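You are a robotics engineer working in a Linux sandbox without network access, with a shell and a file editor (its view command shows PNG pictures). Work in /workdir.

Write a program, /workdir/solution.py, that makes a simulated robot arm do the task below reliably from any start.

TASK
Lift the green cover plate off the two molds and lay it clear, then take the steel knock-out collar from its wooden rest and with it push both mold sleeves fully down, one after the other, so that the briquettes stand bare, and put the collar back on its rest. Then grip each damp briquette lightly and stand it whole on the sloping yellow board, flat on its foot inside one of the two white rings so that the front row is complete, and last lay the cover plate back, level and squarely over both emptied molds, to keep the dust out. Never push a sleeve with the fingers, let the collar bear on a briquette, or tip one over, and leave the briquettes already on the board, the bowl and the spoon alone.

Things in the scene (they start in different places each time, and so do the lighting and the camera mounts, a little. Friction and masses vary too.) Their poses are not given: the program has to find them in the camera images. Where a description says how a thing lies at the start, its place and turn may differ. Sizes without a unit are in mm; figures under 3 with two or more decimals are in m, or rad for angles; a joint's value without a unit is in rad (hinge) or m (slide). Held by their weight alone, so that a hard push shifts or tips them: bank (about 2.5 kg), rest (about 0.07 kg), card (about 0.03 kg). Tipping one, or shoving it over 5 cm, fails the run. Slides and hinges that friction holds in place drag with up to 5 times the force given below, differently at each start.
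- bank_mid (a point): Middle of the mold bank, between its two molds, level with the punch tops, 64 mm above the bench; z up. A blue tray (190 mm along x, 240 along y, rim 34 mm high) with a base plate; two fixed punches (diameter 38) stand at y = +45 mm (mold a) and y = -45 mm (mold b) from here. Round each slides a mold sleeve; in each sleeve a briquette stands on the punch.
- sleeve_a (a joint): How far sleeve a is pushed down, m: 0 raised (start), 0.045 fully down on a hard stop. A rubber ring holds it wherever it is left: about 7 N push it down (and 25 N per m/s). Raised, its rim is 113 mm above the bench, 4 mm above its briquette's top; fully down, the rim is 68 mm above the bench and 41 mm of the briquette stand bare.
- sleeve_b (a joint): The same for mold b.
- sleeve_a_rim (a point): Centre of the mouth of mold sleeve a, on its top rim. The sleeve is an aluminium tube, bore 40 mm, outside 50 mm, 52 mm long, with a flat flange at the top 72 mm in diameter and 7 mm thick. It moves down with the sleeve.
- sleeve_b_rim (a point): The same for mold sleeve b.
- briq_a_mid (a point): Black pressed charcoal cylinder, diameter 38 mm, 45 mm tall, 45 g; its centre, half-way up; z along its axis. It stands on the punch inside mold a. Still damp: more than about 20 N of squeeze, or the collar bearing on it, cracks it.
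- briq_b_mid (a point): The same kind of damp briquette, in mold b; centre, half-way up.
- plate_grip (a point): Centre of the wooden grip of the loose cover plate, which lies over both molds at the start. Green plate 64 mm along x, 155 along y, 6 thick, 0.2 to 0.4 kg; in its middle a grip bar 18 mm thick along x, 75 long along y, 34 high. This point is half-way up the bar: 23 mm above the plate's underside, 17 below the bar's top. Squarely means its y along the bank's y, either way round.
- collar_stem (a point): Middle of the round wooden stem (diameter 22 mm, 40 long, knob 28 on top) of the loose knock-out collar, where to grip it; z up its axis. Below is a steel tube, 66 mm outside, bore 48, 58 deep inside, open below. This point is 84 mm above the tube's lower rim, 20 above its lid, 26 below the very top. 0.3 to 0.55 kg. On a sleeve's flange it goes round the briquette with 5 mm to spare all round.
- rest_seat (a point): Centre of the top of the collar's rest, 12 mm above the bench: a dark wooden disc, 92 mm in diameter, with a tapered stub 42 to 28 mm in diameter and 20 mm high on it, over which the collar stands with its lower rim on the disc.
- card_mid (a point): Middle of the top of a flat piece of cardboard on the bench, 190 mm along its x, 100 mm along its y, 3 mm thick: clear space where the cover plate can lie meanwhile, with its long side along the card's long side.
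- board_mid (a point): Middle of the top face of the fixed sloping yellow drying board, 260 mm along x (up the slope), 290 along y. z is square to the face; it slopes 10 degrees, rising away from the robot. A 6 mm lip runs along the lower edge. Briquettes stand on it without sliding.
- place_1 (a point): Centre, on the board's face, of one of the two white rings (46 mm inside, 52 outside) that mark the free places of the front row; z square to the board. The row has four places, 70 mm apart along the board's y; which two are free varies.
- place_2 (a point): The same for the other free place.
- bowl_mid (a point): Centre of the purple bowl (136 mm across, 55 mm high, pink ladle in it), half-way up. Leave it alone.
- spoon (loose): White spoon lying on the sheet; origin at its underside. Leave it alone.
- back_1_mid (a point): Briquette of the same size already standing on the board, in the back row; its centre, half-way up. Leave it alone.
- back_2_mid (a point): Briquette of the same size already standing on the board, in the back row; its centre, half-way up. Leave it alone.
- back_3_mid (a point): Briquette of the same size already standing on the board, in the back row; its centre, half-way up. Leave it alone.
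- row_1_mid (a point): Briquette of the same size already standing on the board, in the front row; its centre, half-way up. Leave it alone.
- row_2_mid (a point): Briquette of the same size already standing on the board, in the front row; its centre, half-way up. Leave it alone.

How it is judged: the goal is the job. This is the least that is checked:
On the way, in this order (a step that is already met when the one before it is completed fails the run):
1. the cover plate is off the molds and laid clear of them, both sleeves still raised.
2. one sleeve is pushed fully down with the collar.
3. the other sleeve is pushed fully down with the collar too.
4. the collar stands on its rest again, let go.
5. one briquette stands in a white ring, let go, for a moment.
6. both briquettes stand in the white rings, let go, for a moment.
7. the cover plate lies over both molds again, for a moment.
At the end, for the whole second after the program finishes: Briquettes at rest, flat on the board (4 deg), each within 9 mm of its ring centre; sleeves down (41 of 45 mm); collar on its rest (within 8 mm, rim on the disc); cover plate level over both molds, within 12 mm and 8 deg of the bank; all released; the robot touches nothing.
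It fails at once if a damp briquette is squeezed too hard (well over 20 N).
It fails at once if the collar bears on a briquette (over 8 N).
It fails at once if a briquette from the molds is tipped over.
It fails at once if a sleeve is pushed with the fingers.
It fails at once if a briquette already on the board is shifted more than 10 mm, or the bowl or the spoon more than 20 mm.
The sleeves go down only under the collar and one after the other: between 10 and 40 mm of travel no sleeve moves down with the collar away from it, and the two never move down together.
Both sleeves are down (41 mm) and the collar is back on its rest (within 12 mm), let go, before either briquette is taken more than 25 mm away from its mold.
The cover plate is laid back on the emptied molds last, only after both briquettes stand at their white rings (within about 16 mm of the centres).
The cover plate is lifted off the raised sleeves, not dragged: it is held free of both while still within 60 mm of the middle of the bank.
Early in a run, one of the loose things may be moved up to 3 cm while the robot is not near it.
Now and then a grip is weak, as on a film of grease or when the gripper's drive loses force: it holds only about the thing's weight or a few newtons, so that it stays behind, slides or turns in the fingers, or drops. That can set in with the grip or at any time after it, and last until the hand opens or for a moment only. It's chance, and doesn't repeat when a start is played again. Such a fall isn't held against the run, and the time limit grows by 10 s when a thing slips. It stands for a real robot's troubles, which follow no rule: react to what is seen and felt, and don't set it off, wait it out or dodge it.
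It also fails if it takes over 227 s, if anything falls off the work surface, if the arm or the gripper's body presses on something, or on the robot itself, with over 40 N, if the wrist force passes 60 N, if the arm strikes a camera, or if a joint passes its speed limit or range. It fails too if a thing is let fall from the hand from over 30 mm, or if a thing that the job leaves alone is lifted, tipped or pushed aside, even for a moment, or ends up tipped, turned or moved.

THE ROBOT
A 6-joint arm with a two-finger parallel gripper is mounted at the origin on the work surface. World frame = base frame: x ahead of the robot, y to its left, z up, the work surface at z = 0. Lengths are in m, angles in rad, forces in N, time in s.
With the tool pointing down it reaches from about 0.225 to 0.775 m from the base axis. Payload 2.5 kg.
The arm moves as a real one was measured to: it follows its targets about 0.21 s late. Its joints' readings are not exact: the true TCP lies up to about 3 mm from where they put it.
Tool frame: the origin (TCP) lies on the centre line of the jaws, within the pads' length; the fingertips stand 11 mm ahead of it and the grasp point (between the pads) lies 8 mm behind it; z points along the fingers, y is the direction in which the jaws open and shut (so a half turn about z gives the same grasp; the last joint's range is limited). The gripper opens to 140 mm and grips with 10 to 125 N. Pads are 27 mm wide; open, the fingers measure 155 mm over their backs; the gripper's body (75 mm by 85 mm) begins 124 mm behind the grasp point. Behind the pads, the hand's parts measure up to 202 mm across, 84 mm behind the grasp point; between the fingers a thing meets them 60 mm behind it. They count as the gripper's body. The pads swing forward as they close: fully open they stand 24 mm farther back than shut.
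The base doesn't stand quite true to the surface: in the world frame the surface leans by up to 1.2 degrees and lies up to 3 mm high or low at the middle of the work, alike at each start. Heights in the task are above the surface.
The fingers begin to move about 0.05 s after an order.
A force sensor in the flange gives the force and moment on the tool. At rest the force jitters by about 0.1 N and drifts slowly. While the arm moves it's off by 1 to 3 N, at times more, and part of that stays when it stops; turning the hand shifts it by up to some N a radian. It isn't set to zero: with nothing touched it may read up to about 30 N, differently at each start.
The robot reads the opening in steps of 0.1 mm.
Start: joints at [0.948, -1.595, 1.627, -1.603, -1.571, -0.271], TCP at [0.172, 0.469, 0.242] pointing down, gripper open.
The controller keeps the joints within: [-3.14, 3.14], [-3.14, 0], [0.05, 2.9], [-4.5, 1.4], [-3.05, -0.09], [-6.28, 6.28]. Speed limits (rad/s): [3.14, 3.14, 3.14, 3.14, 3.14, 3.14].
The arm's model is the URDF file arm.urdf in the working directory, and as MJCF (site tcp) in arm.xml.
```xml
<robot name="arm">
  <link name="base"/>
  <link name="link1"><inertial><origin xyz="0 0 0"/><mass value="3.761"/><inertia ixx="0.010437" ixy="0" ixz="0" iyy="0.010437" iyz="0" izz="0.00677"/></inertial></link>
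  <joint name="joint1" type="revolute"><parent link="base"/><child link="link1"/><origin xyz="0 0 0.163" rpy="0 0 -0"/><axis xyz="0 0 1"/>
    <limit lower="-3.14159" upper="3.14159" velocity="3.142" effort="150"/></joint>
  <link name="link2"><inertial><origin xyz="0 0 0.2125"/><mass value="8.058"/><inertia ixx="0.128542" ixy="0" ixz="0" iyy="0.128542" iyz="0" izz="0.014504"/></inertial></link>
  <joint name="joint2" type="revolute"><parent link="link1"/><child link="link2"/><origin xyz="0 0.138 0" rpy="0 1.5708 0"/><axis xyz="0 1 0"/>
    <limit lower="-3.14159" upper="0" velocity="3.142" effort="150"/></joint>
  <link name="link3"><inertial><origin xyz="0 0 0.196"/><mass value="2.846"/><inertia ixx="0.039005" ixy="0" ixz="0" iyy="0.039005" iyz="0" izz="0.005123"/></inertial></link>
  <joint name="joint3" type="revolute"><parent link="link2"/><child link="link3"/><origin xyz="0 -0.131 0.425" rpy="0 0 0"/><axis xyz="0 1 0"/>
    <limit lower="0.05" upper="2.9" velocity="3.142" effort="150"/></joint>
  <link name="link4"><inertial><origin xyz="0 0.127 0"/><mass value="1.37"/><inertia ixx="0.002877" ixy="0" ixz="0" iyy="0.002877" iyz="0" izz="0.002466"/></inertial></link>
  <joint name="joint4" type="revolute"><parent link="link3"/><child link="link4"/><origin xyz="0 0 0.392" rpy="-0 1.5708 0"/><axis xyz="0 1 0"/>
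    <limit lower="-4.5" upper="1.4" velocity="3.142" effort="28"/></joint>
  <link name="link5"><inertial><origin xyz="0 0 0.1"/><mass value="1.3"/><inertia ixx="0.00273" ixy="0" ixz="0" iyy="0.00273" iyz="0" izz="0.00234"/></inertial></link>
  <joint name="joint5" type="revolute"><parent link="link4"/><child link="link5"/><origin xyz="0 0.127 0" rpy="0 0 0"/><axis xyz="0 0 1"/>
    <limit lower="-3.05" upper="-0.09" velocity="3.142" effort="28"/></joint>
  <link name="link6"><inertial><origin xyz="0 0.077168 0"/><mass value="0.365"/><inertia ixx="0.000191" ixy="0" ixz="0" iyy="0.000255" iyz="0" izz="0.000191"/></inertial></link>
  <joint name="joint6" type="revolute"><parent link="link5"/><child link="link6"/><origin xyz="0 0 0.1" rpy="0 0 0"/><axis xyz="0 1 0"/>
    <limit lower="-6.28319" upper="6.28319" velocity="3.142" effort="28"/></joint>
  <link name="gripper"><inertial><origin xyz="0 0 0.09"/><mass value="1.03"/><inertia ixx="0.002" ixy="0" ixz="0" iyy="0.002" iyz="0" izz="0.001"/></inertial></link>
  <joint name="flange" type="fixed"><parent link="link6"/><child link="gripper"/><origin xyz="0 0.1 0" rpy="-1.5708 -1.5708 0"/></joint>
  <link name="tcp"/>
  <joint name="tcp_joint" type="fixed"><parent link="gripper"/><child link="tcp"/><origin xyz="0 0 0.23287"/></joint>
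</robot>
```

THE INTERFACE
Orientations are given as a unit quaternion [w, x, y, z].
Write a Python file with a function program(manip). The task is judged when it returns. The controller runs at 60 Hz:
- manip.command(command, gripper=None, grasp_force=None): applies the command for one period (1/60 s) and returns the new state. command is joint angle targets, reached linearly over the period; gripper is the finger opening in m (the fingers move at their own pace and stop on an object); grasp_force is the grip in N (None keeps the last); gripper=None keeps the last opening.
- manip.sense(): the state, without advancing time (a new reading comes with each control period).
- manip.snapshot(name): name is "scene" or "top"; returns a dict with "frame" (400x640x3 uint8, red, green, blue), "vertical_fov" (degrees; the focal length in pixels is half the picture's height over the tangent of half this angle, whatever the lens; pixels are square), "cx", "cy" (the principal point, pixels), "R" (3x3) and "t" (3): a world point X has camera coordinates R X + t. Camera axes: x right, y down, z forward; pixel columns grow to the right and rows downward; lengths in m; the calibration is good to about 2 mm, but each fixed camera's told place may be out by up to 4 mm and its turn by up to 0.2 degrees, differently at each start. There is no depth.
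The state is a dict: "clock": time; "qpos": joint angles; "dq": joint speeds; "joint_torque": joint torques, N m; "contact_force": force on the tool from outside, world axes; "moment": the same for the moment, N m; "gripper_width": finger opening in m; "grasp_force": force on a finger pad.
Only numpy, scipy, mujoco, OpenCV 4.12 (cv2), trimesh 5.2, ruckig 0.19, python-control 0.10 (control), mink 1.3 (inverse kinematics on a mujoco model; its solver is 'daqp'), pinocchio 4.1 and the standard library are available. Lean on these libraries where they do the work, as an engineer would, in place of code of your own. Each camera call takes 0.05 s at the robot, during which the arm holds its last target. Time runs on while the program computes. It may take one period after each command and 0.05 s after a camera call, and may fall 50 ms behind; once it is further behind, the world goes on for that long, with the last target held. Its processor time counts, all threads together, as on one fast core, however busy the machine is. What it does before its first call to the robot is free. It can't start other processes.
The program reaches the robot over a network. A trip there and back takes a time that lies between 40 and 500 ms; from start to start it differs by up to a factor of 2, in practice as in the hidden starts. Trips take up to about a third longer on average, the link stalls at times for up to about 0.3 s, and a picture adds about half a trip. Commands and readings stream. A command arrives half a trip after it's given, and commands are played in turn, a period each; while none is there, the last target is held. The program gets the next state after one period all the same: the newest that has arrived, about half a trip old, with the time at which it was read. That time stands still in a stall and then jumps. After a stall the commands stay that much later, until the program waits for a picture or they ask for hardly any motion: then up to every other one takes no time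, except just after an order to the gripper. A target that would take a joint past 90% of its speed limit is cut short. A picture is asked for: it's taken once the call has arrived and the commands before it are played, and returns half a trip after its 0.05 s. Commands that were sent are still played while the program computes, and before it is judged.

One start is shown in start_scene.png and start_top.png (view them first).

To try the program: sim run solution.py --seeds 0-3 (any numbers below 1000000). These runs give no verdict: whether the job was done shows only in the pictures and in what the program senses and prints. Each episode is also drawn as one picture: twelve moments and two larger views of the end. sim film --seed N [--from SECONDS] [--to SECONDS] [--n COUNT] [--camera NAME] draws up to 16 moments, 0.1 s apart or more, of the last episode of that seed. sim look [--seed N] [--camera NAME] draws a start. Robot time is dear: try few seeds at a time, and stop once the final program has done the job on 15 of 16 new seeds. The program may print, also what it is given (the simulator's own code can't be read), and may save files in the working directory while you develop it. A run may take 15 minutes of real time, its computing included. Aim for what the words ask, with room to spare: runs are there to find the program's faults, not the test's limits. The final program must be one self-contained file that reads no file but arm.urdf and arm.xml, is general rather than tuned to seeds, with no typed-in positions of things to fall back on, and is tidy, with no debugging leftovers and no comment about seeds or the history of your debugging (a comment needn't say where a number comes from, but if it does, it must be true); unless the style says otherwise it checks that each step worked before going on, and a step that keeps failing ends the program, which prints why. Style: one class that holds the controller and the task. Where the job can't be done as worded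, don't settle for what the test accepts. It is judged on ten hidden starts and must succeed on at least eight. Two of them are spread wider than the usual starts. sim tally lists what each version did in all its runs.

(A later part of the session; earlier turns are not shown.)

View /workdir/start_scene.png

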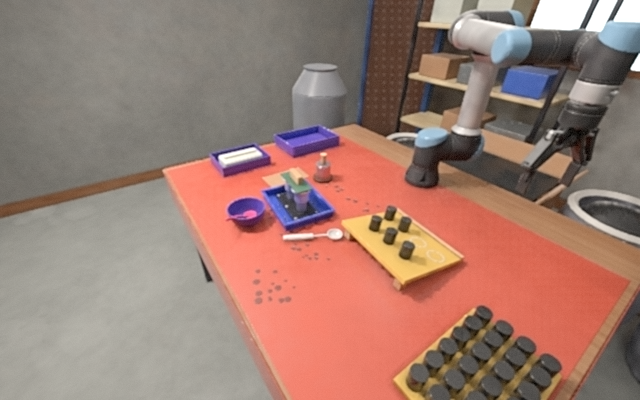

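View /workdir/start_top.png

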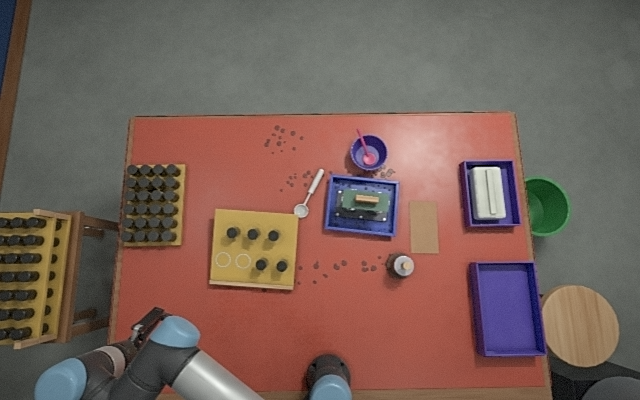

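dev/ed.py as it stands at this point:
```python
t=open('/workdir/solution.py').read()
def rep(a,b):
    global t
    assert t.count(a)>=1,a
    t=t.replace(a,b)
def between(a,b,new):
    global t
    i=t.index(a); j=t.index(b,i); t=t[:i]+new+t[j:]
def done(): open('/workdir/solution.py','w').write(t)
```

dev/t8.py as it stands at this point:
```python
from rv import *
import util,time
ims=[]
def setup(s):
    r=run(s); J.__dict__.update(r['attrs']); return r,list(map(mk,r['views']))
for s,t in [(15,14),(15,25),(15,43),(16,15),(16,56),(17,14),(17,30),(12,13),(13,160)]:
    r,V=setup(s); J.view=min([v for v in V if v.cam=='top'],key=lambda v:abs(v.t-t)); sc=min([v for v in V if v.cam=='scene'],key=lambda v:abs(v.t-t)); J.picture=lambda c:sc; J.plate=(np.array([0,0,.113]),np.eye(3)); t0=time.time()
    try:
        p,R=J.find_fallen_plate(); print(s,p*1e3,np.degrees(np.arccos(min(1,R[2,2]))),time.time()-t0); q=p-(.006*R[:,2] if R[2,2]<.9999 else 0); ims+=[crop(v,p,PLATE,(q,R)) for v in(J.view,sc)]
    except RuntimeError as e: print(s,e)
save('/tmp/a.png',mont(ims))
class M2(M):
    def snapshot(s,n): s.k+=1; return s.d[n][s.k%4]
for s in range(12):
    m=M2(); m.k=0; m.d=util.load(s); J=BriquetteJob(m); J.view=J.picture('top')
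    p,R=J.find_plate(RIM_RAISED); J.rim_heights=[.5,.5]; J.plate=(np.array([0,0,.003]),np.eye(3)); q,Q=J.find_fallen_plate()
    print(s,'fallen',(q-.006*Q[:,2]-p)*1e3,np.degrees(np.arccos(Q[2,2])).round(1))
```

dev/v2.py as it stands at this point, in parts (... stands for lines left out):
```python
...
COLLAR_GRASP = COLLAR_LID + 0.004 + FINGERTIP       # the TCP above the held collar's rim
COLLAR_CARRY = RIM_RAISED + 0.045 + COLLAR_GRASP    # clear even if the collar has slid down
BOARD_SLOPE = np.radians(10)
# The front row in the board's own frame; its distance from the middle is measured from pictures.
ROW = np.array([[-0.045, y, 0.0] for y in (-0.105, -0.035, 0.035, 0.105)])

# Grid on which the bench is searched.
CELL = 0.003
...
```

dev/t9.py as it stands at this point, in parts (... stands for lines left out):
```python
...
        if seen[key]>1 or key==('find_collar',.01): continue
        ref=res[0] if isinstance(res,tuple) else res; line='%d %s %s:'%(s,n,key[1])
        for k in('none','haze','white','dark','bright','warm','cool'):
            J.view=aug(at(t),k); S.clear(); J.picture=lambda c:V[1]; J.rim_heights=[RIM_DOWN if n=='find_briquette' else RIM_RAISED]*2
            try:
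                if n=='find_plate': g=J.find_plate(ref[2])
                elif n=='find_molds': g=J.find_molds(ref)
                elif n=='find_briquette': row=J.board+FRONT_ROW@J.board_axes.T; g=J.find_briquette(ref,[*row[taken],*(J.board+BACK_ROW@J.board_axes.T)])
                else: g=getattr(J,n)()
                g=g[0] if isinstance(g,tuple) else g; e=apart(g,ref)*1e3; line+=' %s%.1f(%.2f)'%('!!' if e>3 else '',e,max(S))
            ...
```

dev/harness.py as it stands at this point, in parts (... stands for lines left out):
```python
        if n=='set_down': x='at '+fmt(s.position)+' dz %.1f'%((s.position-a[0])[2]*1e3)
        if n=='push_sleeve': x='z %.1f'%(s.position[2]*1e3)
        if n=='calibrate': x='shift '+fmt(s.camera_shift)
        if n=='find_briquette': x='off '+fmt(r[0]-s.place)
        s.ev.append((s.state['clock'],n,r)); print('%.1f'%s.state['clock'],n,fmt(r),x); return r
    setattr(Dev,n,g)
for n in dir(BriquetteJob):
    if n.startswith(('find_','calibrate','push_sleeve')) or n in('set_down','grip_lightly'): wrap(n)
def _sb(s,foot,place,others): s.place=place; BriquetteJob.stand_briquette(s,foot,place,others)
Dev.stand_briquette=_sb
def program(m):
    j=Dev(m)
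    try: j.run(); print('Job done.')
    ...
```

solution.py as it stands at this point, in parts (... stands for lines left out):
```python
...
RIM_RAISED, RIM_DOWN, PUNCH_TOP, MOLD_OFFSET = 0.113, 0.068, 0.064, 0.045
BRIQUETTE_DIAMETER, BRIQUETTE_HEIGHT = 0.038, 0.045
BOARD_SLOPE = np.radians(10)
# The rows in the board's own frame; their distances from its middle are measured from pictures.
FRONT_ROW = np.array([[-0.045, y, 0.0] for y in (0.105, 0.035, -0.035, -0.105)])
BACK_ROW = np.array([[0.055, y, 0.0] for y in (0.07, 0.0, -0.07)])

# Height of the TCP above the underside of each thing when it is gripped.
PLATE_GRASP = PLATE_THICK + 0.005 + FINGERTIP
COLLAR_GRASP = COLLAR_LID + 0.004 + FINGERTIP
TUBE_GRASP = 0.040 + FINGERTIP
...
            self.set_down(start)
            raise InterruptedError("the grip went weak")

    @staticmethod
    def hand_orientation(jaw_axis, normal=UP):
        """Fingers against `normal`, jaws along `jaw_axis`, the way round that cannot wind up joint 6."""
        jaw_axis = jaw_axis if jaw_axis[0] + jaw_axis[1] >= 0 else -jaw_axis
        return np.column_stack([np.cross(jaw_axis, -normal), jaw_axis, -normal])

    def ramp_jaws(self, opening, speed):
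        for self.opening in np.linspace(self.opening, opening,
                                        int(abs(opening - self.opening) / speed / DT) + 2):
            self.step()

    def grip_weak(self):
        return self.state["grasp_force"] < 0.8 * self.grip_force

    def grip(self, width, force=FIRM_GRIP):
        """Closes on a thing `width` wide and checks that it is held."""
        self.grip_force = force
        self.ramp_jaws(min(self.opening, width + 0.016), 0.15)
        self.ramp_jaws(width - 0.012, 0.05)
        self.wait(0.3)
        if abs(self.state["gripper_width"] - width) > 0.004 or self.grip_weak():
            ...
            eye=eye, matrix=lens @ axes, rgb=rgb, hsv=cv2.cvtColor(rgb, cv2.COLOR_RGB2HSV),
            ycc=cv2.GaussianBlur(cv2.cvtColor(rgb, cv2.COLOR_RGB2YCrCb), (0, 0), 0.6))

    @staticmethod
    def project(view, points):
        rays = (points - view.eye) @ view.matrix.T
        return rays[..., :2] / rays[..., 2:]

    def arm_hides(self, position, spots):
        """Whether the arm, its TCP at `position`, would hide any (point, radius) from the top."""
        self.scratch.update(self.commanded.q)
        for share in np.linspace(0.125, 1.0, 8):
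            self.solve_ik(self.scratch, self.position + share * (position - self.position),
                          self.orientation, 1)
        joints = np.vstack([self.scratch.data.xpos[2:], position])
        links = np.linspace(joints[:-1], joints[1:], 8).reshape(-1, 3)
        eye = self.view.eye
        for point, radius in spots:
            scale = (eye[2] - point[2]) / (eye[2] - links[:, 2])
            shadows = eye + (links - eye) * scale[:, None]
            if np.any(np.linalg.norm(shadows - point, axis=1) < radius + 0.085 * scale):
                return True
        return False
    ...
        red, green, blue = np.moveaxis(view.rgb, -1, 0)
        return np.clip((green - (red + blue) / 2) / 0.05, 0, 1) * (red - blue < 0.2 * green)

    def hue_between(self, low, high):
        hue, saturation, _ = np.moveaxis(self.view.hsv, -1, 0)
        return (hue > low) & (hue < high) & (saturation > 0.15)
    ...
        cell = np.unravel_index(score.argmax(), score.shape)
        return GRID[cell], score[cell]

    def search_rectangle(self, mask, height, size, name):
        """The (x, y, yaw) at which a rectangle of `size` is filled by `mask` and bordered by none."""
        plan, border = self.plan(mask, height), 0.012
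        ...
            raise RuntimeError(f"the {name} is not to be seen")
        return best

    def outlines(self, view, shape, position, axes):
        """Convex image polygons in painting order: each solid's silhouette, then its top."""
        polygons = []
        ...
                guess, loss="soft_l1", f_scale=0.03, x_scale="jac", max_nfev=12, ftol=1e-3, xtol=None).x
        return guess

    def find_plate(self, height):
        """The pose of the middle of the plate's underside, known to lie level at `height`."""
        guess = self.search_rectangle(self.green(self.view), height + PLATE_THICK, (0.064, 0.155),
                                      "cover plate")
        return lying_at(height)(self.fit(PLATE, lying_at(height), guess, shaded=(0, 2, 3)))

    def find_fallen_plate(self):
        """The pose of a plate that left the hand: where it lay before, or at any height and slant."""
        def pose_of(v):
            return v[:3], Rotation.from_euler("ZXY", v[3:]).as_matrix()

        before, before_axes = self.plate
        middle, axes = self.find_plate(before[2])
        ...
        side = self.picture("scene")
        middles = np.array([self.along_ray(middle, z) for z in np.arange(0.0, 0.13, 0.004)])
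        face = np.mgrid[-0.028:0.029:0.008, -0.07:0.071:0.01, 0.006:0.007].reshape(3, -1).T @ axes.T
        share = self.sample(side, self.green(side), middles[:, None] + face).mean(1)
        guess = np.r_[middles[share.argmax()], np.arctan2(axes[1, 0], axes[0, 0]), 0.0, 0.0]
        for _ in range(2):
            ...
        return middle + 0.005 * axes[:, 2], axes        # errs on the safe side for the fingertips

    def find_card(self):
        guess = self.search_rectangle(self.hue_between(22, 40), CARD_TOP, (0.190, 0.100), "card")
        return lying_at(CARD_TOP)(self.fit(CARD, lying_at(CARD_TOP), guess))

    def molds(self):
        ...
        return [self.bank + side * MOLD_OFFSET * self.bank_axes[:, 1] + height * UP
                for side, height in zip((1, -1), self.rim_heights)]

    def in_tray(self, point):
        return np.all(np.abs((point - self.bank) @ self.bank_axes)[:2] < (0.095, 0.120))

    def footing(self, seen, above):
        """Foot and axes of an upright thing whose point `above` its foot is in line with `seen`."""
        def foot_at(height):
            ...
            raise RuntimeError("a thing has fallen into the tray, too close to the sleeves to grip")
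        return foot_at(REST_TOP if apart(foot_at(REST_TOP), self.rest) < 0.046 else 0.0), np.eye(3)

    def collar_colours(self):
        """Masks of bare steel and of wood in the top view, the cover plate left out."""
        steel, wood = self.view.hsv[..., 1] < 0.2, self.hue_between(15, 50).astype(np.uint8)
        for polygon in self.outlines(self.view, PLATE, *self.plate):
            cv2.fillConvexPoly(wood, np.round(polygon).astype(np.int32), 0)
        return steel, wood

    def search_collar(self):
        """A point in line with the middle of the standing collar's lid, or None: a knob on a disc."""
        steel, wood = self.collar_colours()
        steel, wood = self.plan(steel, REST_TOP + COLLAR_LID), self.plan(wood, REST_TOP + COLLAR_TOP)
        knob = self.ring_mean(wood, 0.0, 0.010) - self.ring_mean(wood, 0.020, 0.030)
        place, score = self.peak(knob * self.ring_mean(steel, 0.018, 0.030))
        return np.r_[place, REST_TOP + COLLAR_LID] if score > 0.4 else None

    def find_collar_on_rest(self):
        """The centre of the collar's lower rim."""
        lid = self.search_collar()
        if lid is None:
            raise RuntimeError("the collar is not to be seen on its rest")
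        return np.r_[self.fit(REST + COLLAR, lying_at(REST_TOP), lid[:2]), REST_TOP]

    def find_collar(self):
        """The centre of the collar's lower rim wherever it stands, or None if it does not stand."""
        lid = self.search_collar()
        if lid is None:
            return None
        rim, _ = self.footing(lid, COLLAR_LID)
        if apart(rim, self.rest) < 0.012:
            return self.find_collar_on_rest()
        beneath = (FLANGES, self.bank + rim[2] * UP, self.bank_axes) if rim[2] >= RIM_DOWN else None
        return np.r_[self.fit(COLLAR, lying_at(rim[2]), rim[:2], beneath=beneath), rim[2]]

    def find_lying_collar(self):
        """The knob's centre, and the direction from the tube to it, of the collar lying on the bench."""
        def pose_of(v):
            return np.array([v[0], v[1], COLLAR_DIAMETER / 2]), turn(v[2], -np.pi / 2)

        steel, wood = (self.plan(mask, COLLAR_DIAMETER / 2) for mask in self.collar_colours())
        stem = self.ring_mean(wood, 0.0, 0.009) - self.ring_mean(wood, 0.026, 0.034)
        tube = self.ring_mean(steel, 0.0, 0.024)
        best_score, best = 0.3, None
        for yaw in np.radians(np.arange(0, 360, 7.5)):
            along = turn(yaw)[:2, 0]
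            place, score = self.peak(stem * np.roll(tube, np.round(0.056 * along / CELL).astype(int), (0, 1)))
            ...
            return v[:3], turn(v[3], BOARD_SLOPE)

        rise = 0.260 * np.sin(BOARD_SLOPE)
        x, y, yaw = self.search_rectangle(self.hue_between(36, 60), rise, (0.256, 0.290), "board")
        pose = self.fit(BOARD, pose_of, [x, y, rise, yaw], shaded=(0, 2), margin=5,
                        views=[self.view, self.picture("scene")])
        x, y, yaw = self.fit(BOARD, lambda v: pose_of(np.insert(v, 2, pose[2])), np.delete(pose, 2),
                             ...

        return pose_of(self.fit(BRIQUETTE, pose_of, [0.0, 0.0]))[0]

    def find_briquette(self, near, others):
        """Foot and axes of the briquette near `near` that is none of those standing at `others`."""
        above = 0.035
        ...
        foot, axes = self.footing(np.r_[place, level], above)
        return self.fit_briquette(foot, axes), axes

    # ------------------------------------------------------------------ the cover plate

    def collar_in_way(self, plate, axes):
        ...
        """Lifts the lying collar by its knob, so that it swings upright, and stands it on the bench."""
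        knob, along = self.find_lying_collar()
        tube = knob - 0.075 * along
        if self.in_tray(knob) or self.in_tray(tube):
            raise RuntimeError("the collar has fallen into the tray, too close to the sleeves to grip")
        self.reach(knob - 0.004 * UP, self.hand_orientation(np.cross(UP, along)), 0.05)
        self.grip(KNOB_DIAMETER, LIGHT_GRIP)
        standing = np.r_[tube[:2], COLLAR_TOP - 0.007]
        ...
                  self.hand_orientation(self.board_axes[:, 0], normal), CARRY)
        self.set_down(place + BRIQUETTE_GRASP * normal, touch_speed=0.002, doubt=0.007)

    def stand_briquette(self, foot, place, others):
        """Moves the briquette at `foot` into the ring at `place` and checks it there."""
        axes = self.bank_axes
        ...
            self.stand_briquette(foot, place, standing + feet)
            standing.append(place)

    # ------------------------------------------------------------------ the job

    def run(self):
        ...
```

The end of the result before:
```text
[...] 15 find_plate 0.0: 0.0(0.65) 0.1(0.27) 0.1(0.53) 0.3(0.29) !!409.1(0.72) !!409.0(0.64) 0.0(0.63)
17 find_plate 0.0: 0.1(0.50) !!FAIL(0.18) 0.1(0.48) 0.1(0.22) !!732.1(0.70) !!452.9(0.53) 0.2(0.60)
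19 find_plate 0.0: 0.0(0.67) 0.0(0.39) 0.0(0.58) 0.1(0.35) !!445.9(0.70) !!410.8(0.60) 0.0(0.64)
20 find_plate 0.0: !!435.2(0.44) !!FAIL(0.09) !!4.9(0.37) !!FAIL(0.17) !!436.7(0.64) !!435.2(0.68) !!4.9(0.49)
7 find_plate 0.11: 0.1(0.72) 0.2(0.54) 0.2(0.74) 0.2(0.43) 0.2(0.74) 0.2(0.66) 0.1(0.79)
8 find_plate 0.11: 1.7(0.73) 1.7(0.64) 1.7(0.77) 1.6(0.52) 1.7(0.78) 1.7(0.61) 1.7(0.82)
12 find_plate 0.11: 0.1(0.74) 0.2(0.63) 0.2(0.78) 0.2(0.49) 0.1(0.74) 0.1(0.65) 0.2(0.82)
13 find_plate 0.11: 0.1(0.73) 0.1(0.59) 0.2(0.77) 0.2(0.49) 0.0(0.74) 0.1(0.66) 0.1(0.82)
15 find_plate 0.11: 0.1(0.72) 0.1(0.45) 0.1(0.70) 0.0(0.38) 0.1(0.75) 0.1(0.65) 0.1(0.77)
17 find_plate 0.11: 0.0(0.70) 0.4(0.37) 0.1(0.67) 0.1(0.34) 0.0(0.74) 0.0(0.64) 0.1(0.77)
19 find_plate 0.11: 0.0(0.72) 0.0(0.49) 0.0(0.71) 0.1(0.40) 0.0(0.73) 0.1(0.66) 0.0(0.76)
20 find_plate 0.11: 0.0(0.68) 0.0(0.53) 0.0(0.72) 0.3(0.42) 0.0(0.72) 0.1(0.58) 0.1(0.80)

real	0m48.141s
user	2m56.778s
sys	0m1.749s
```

```bash
cd /workdir/dev; python3 - <<'E'
from ed import *
between("    @staticmethod\n    def green","    def hue_between",'''    @staticmethod
    def greenness(view):
        red, green, blue = np.moveaxis(view.rgb, -1, 0)
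        return green - (red + blue) / 2

''')
between("    def search_rectangle","    def outlines",'''    @staticmethod
    def rectangle_contrast(plan, size, yaw, border=0.012):
        """At each cell, the mean of `plan` in a turned rectangle minus the mean along its border."""
        reach = int(np.hypot(size[0] / 2 + border, size[1] / 2 + border) / CELL) + 1
        offsets = np.dstack(np.mgrid[-reach:reach + 1, -reach:reach + 1]) * CELL
        outside = (np.abs(offsets @ turn(yaw)[:2, :2]) - np.array(size) / 2).max(-1)
        body, edge = outside < 0, (outside >= 0) & (outside < border)
        return cv2.filter2D(plan, -1, (body / body.sum() - edge / edge.sum()).astype(np.float32))

    def search_turned(self, score_at, least, name):
        """The (x, y, yaw) with the best score, `score_at(yaw)` being a plan of scores."""
        yaws = np.radians(np.arange(-90, 90, 7.5))
        places, scores = zip(*(self.peak(score_at(yaw)) for yaw in yaws))
        best = np.argmax(scores)
        if scores[best] < least:
            raise RuntimeError(f"the {name} is not to be seen")
        return np.r_[places[best], yaws[best]]

''')
between("    def find_plate","    def find_fallen_plate",'''    def find_plate(self, height):
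        """The pose of the middle of the plate's underside, known to lie level at `height`."""
        green = self.plan(self.greenness(self.view), height + PLATE_THICK)
        warmth = self.plan(self.view.rgb[..., 0] - self.view.rgb[..., 2], height + 0.03)
        guess = self.search_turned(
            lambda yaw: np.minimum(self.rectangle_contrast(green, (0.064, 0.155), yaw),
                                   0.5 * self.rectangle_contrast(warmth, (BAR_THICK, BAR_LENGTH), yaw)),
            0.01, "cover plate, grip up,")
        return lying_at(height)(self.fit(PLATE, lying_at(height), guess, shaded=(0, 2, 3)))

''')
rep("self.sample(side, self.green(side), middles","self.sample(side, self.greenness(side), middles")
rep('''        guess = self.search_rectangle(self.hue_between(22, 40), CARD_TOP, (0.190, 0.100), "card")
''','''        brown = self.plan(self.hue_between(18, 42), CARD_TOP)
        guess = self.search_turned(lambda yaw: self.rectangle_contrast(brown, (0.190, 0.100), yaw), 0.35, "card")
''')
rep('''        x, y, yaw = self.search_rectangle(self.hue_between(36, 60), rise, (0.256, 0.290), "board")
''','''        yellow = self.plan(self.hue_between(27, 65), rise)
        x, y, yaw = self.search_turned(lambda yaw: self.rectangle_contrast(yellow, (0.256, 0.290), yaw),
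                                       0.35, "board")
''')
between("    def footing(self","    def find_lying_collar",'''    def collar_colours(self):
        """Masks of bare steel and of wood in the top view, the cover plate left out."""
        wood = self.hue_between(15, 50).astype(np.uint8)
        for polygon in self.outlines(self.view, PLATE, *self.plate):
            cv2.fillConvexPoly(wood, np.round(polygon).astype(np.int32), 0)
        return self.view.hsv[..., 1] < 0.25, wood

    def standing_collar_score(self):
        """A plan of how well a collar at the rest's height would fit: a wooden knob on a grey disc."""
        steel, wood = self.collar_colours()
        red, _, blue = np.moveaxis(self.view.rgb, -1, 0)
        warmth = self.plan((red - blue) / (red + 0.02), REST_TOP + COLLAR_TOP)
        knob = self.ring_mean(warmth, 0.0, 0.010) - self.ring_mean(warmth, 0.020, 0.026)
        return (np.clip(knob / 0.1, 0, 1) * self.ring_mean(self.plan(wood, REST_TOP + COLLAR_TOP), 0.0, 0.010)
                * self.ring_mean(self.plan(steel, REST_TOP + COLLAR_LID), 0.018, 0.030))

    def find_collar_on_rest(self):
        """The centre of the collar's lower rim, the red sheet showing round it."""
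        sheet = self.plan(self.view.rgb[..., 0] > 1.25 * self.view.rgb[..., 1], 0.0)
        guess, score = self.peak(self.standing_collar_score() * self.ring_mean(sheet, 0.055, 0.08))
        if score < 0.12:
            raise RuntimeError("the collar is not to be seen on its rest")
        return np.r_[self.fit(REST + COLLAR, lying_at(REST_TOP), guess), REST_TOP]

    def find_collar(self):
        """The centre of the lower rim of the collar just handled, or None if it does not stand."""
        place, score = self.peak(self.standing_collar_score(), self.left_at, 0.25)
        if score < 0.35:
            return None

        def rim_at(height):
            return self.along_ray(np.r_[place, REST_TOP + COLLAR_LID], height + COLLAR_LID)[:2]

        for mold in sorted(self.molds(), key=lambda mold: -mold[2]):
            if apart(rim_at(mold[2]), mold) < 0.046:
                flanges = (FLANGES, self.bank + mold[2] * UP, self.bank_axes)
                return np.r_[self.fit(COLLAR, lying_at(mold[2]), rim_at(mold[2]), beneath=flanges), mold[2]]
        if apart(place, self.rest) < 0.046:
            return np.r_[self.fit(REST + COLLAR, lying_at(REST_TOP), place), REST_TOP]
        self.check_out_of_tray(rim_at(0.0))
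        return np.r_[self.fit(COLLAR, lying_at(0.0), rim_at(0.0)), 0.0]

''')
between("    def in_tray","    def collar_colours",'''    def check_out_of_tray(self, point):
        if np.all(np.abs((point[:2] - self.bank[:2]) @ self.bank_axes[:2, :2]) < (0.095, 0.120)):
            raise RuntimeError("the collar has fallen into the tray, too close to the sleeves to grip")

''')
between("        if self.in_tray(knob)","        self.reach(knob","        self.check_out_of_tray(knob)\n        self.check_out_of_tray(tube)\n")
between("    def find_briquette","    # ------------------------------------------------------------------ the cover",'''    def find_briquette(self, near, axes, contrast):
        """The foot of a briquette within 2 cm of `near`, darker than its ground by `contrast`, or None."""
        spot = near + 0.035 * axes[:, 2]
        value = self.plan(self.view.hsv[..., 2], spot[2])
        grey = self.plan(self.view.hsv[..., 1] < 0.35, spot[2])
        darker = 1 - self.ring_mean(value, 0.0, 0.016) / (self.ring_mean(value, 0.024, 0.033) + 0.01)
        place, score = self.peak(darker * self.ring_mean(grey, 0.0, 0.012), spot, 0.02)
        if score < contrast:
            return None
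        return self.fit_briquette(near + axes[:, :2] @ ((place - spot[:2]) @ axes[:2, :2]), axes)

''')
between("    def stand_briquette(self","    # ------------------------------------------------------------------ the job",'''    def stand_briquette(self, punch, place):
        """Moves the briquette from `punch` into the ring at `place` and checks it there."""
        foot, axes = punch, self.bank_axes
        for _ in range(TRIES):
            try:
                self.carry_briquette(foot, axes, place)
            except InterruptedError as trouble:
                print(f"Briquette: {trouble}.")
            self.withdraw()
            self.look((place, 0.06), (self.left_at, 0.06), then=self.bank)
            foot, axes = self.find_briquette(place, self.board_axes, 0.15), self.board_axes
            if foot is None:
                self.look((punch, 0.06))
                foot, axes = self.find_briquette(punch, self.bank_axes, 0.3), self.bank_axes
                if foot is None:
                    raise RuntimeError("a briquette has fallen and stands neither at its mold nor at its ring")
                foot = punch if apart(foot, punch) < 0.005 else np.r_[foot[:2], RIM_DOWN]
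            elif apart(foot, place) < 0.0065:
                return
        raise RuntimeError("a briquette could not be stood in its ring")

    def stand_briquettes(self, taken):
        """Fills the front row, starting with the mold nearer the board and the farther ring."""
        places = self.board + np.delete(FRONT_ROW, taken, axis=0) @ self.board_axes.T
        for mold, place in zip(sorted(self.molds(), key=lambda mold: apart(mold, self.board)),
                               sorted(places, key=lambda place: -apart(place, self.bank))):
            self.stand_briquette(np.r_[mold[:2], PUNCH_TOP], place)

''')
between("# The rows in","\n# Height of the TCP",'''# The front row in the board's own frame; its distance from the middle is measured from pictures.
FRONT_ROW = np.array([[-0.045, y, 0.0] for y in (0.105, 0.035, -0.035, -0.105)])
''')
done()
E
python3 - <<'E'
t=open('t9.py').read()
t=t.replace("row=J.board+FRONT_ROW@J.board_axes.T; g=J.find_briquette(ref,[*row[taken],*(J.board+BACK_ROW@J.board_axes.T)])","g=J.find_briquette(ref+.003,J.board_axes,.15)").replace("J.view=aug(at(t),k);","J.view=aug(at(t),k); J.left_at=ref;")
t=t.replace("'%s%.1f(%.2f)'","XX").replace("(%.2f)","(%.3f)")
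open('t9.py','w').write(t)
t=open('harness.py').read()
t=t.replace("x='off '+fmt(r[0]-s.place)","x='off '+fmt(r-a[0]) if r is not None else ''").replace("def _sb(s,foot,place,others): s.place=place; BriquetteJob.stand_briquette(s,foot,place,others)\nDev.stand_briquette=_sb\n","")
open('harness.py','w').write(t)
E
OMP_NUM_THREADS=1 python3 t9.py "(7,8,12,13,15,17,18,19,20)" | grep -v molds; OMP_NUM_THREADS=1 python3 t8.py
```

```text
7 find_board 0: 0.0(0.727) 0.1(0.850) 0.2(0.708) 0.5(0.731) 0.1(0.697) 0.0(0.748) 0.0(0.698)
8 find_board 0: 0.0(0.692) 0.0(0.744) 0.0(0.673) 0.1(0.681) 0.1(0.687) 0.0(0.714) 0.0(0.658)
12 find_board 0: 0.0(0.759) 0.0(0.837) 0.0(0.743) 0.1(0.753) 0.0(0.729) 0.0(0.774) 0.0(0.727)
13 find_board 0: 0.0(0.702) 0.0(0.819) 0.1(0.678) 0.1(0.697) 0.4(0.676) !!370.3(0.753) 0.1(0.668)
15 find_board 0: 0.0(0.757) 0.0(0.832) 0.0(0.731) 0.2(0.727) 0.0(0.756) 0.0(0.764) 0.0(0.717)
17 find_board 0: 0.3(0.785) 0.3(0.842) 0.3(0.721) 0.2(0.761) !!37.9(0.628) 0.4(0.817) 0.5(0.692)
18 find_board 0: 0.0(0.851) 0.0(0.910) 0.0(0.833) 0.1(0.846) 0.3(0.824) 0.0(0.884) 0.0(0.821)
19 find_board 0: 0.0(0.813) 0.0(0.874) 0.1(0.788) 0.1(0.790) 0.1(0.803) 0.0(0.824) 0.0(0.771)
20 find_board 0: 0.0(0.717) 0.0(0.804) 0.0(0.697) 0.0(0.700) 0.0(0.683) 0.0(0.750) 0.0(0.676)
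7 find_briquette 0: 0.9(0.563) 0.9(0.440) 0.9(0.382) 0.9(0.570) 1.1(0.544) 0.9(0.554) 0.9(0.545)
8 find_briquette 0: 0.8(0.607) 0.8(0.449) 0.7(0.391) 0.6(0.604) 0.9(0.605) 0.8(0.593) 0.8(0.594)
12 find_briquette 0: 0.6(0.574) 0.6(0.438) 0.6(0.380) 0.5(0.574) 0.6(0.570) 0.6(0.561) 0.6(0.559)
13 find_briquette 0: 0.6(0.412) 0.6(0.326) 0.7(0.286) 0.6(0.423) 0.8(0.376) 0.6(0.401) 0.7(0.407)
7 find_card 0: 0.0(0.824) 0.0(0.865) 0.0(0.824) 0.1(0.794) 0.0(0.824) 0.0(0.787) 0.0(0.842)
8 find_card 0: 0.0(0.899) 0.0(0.926) 0.0(0.899) 0.1(0.857) 0.2(0.895) 0.0(0.868) 0.0(0.912)
12 find_card 0: 0.1(0.860) 0.1(0.882) 0.1(0.860) 0.2(0.831) 0.6(0.816) 0.1(0.785) 0.1(0.880)
13 find_card 0: 0.0(0.906) 0.0(0.920) 0.0(0.906) 0.1(0.888) 0.0(0.906) 0.0(0.863) 0.0(0.924)
15 find_card 0: 0.0(0.876) 0.0(0.906) 0.0(0.876) 0.1(0.824) 0.2(0.797) 0.0(0.693) 0.0(0.908)
17 find_card 0: 0.0(0.886) 0.0(0.901) 0.0(0.886) 0.1(0.866) 0.0(0.886) 0.0(0.864) 0.0(0.897)
18 find_card 0: 0.0(0.872) 0.0(0.871) 0.0(0.871) 0.2(0.851) 0.2(0.871) 0.1(0.857) 0.1(0.870)
19 find_card 0: 0.0(0.861) 0.0(0.884) 0.0(0.861) 0.1(0.823) 0.2(0.797) 0.1(0.748) 0.1(0.880)
20 find_card 0: 0.0(0.926) 0.1(0.928) 0.1(0.926) 0.3(0.888) 0.1(0.922) 0.0(0.861) 0.0(0.931)
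15 find_collar 0.07: !!27.3(0.985) 1.8(0.811) !!27.3(0.918) !!27.5(0.916) !!27.8(0.985) 1.5(0.759) !!27.4(0.897)
15 find_collar 0.0: 0.0(0.939) 0.0(0.975) !!153.0(0.677) 0.2(0.931) 0.3(0.879) 0.1(0.931) !!160.1(0.869)
17 find_collar 0.0: 0.0(0.858) 0.0(0.551) 0.0(0.692) 0.1(0.846) 0.0(0.743) !!231.4(0.803) 0.0(0.416)
18 find_collar 0.0: 0.0(0.874) 0.0(0.998) !!FAIL(0.210) 0.1(0.779) 0.0(0.874) 0.1(0.987) !!FAIL(0.340)
19 find_collar 0.0: 0.0(0.939) 0.0(0.958) !!95.1(0.733) 0.1(0.930) 0.7(0.939) 0.0(0.937) !!110.3(0.988)
7 find_collar 0.11: 0.0(1.000) 0.1(1.000) 0.1(0.942) 0.1(1.000) 0.0(0.830) 0.1(0.971) 0.0(0.661)
8 find_collar 0.11: 1.0(1.000) 1.0(1.000) 1.0(0.815) 1.0(1.000) !!FAIL(0.214) 1.0(1.000) !!FAIL(0.333)
12 find_collar 0.11: 0.0(1.000) 0.0(1.000) 0.0(0.797) 0.1(1.000) 0.1(1.000) 0.1(0.999) !!FAIL(0.347)
13 find_collar 0.11: 0.4(0.988) 0.3(1.000) 0.4(0.932) 0.4(0.984) 0.4(0.501) 0.3(0.948) 0.3(0.453)
15 find_collar 0.11: 0.1(0.986) 0.1(1.000) !!248.7(0.461) 0.1(0.968) 0.1(0.986) 0.1(1.000) !!252.5(0.550)
17 find_collar 0.11: 0.8(1.000) 0.8(1.000) 0.8(0.880) 0.8(0.997) 0.8(0.744) 0.8(0.917) 0.8(0.456)
18 find_collar 0.11: 0.0(0.964) 0.0(1.000) !!218.4(0.622) 0.0(0.885) !!FAIL(0.255) 0.0(1.000) !!245.1(0.365)
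19 find_collar 0.11: 0.6(1.000) 0.6(1.000) 0.5(0.906) 0.5(0.997) 0.7(1.000) 0.6(0.966) !!233.1(0.712)
7 find_collar_on_rest 0: 0.0(0.498) 0.0(0.401) !!959.9(0.503) 0.1(0.502) !!718.2(0.682) 0.0(0.395) 0.1(0.524)
8 find_collar_on_rest 0: 0.1(0.903) 0.0(0.904) 0.1(0.549) 0.1(0.880) !!1007.2(0.347) 0.0(0.816) !!1007.4(0.400)
12 find_collar_on_rest 0: 0.0(0.914) 0.0(0.890) 0.1(0.575) 0.2(0.875) 0.3(0.890) 0.1(0.795) !!896.7(0.341)
13 find_collar_on_rest 0: 0.0(0.997) 0.0(0.966) 0.0(0.838) 0.0(0.994) 0.0(0.990) 0.0(0.804) 0.0(0.454)
15 find_collar_on_rest 0: 0.0(0.729) 0.1(0.745) !!972.6(0.464) 0.2(0.731) 0.3(0.776) 0.1(0.632) !!1009.4(0.325)
17 find_collar_on_rest 0: 0.0(0.626) 0.0(0.422) 0.0(0.450) 0.1(0.597) 0.0(0.602) 0.0(0.394) 0.0(0.327)
18 find_collar_on_rest 0: 0.0(0.768) 0.0(0.701) !!883.9(0.520) 0.1(0.744) !!922.9(0.313) 0.0(0.636) !!921.8(0.350)
19 find_collar_on_rest 0: 0.0(0.663) 0.0(0.777) !!964.3(0.461) 0.1(0.681) 1.0(0.563) 0.0(0.816) !!996.7(0.280)
20 find_collar_on_rest 0: 0.0(0.782) 0.0(0.726) 0.0(0.631) 0.1(0.757) 0.2(0.782) 0.1(0.616) 0.1(0.524)
7 find_plate 0.07: 0.2(0.075) 0.1(0.060) 0.1(0.056) 0.0(0.030) 0.3(0.101) 0.3(0.073) 0.1(0.069)
8 find_plate 0.07: 0.1(0.068) 0.1(0.055) 0.1(0.051) 0.1(0.027) 0.3(0.075) 0.1(0.066) 0.0(0.059)
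12 find_plate 0.07: 2.2(0.071) 2.3(0.057) 2.3(0.053) !!3.2(0.028) 2.0(0.096) 2.0(0.072) 0.2(0.060)
13 find_plate 0.07: 0.1(0.077) 0.1(0.062) 0.1(0.058) 0.2(0.031) 0.2(0.095) 0.1(0.089) 0.2(0.065)
7 find_plate 0.0: 0.1(0.057) 0.1(0.045) 0.1(0.042) 0.2(0.023) 0.1(0.076) 0.2(0.063) 0.3(0.050)
8 find_plate 0.0: 0.1(0.064) 0.1(0.051) 0.1(0.048) 0.1(0.025) 0.8(0.067) 0.0(0.076) 0.1(0.053)
12 find_plate 0.0: 0.0(0.045) 0.0(0.036) 0.0(0.034) 0.1(0.018) 0.1(0.059) 0.0(0.049) 0.0(0.043)
13 find_plate 0.0: 0.3(0.057) 0.4(0.045) 0.4(0.042) 0.4(0.023) 0.3(0.076) 0.3(0.062) 0.2(0.050)
15 find_plate 0.0: 0.0(0.042) 0.1(0.034) 0.1(0.032) 0.3(0.017) 0.1(0.057) 0.1(0.047) 0.0(0.039)
17 find_plate 0.0: 0.5(0.060) 0.5(0.048) 0.5(0.045) 0.5(0.024) 0.5(0.081) 0.6(0.077) 0.5(0.044)
18 find_plate 0.0: 0.0(0.060) 0.0(0.048) 0.0(0.045) 0.0(0.024) 0.0(0.081) 0.1(0.065) 0.0(0.052)
19 find_plate 0.0: 0.1(0.049) 0.1(0.039) 0.1(0.037) 0.1(0.020) 0.1(0.065) 0.0(0.052) 0.1(0.046)
20 find_plate 0.0: !!5.0(0.040) !!5.0(0.032) !!5.0(0.030) !!5.0(0.016) !!455.0(0.053) !!5.0(0.047) !!199.2(0.036)
7 find_plate 0.11: 0.1(0.088) 0.1(0.070) 0.1(0.066) 0.2(0.035) 0.1(0.105) 0.3(0.086) 0.1(0.071)
8 find_plate 0.11: 1.8(0.081) 1.8(0.065) 1.8(0.061) 1.7(0.032) 1.7(0.066) 1.8(0.078) 1.8(0.064)
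12 find_plate 0.11: 0.2(0.078) 0.2(0.063) 0.2(0.059) 0.2(0.031) 0.1(0.103) 0.3(0.083) 0.2(0.064)
13 find_plate 0.11: 0.1(0.082) 0.1(0.065) 0.1(0.061) 0.1(0.033) 0.1(0.104) 0.0(0.096) 0.1(0.068)
15 find_plate 0.11: 0.0(0.066) 0.0(0.053) 0.0(0.050) 0.1(0.027) 0.1(0.090) 0.2(0.076) 0.1(0.055)
17 find_plate 0.11: 0.3(0.073) 0.4(0.058) 0.4(0.054) 0.3(0.029) 0.5(0.081) 0.3(0.080) 0.8(0.055)
18 find_plate 0.11: 0.5(0.083) 0.5(0.067) 0.5(0.063) 0.5(0.033) 0.6(0.090) 0.5(0.096) 0.7(0.067)
19 find_plate 0.11: 0.1(0.085) 0.1(0.068) 0.1(0.064) 0.2(0.034) 0.0(0.112) 0.1(0.082) 0.1(0.074)
20 find_plate 0.11: 0.2(0.078) 0.3(0.063) 0.3(0.059) 0.5(0.031) 0.6(0.082) 0.5(0.077) 0.4(0.063)
15 [ 544.08 -359.44    3.  ] 0.0 1.4867618083953857
15 [ 543.98 -360.07    3.  ] 0.0 1.4684333801269531
15 [ 542.59 -363.13    3.  ] 0.0 1.5616555213928223
16 [ 566.32 -462.34   13.92] 13.666280175227987 1.4009754657745361
16 the cover plate has fallen over
17 [ 552.09 -289.97    3.  ] 0.0 1.5782012939453125
17 [ 575.72 -388.35    3.  ] 0.0 1.593306541442871
12 [476.29 -99.91 113.  ] 0.0 1.4197866916656494
13 [ 631.51 -327.67    3.  ] 0.0 1.9777367115020752
0 fallen [ 0.58 -0.68 -4.19] 1.6
1 fallen [ 2.04 -1.37 -9.49] 1.3
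2 fallen [-0.58  0.62 -0.76] 1.8
3 fallen [-0.84  0.35 -3.03] 2.2
4 fallen [ 0.49 -1.5  -5.36] 3.7
5 fallen [-0.38 -1.09 -3.35] 2.4
6 fallen [ 1.   -1.46 -3.77] 1.9
7 fallen [-1.12  1.13  3.19] 1.5
8 fallen [-0.53 -0.2  -4.19] 1.5
9 fallen [-0.86  0.58  0.52] 1.1
10 fallen [ 1.31 -1.06 -6.8 ] 1.8
11 fallen [-0.56 -0.89 -3.94] 2.2
```

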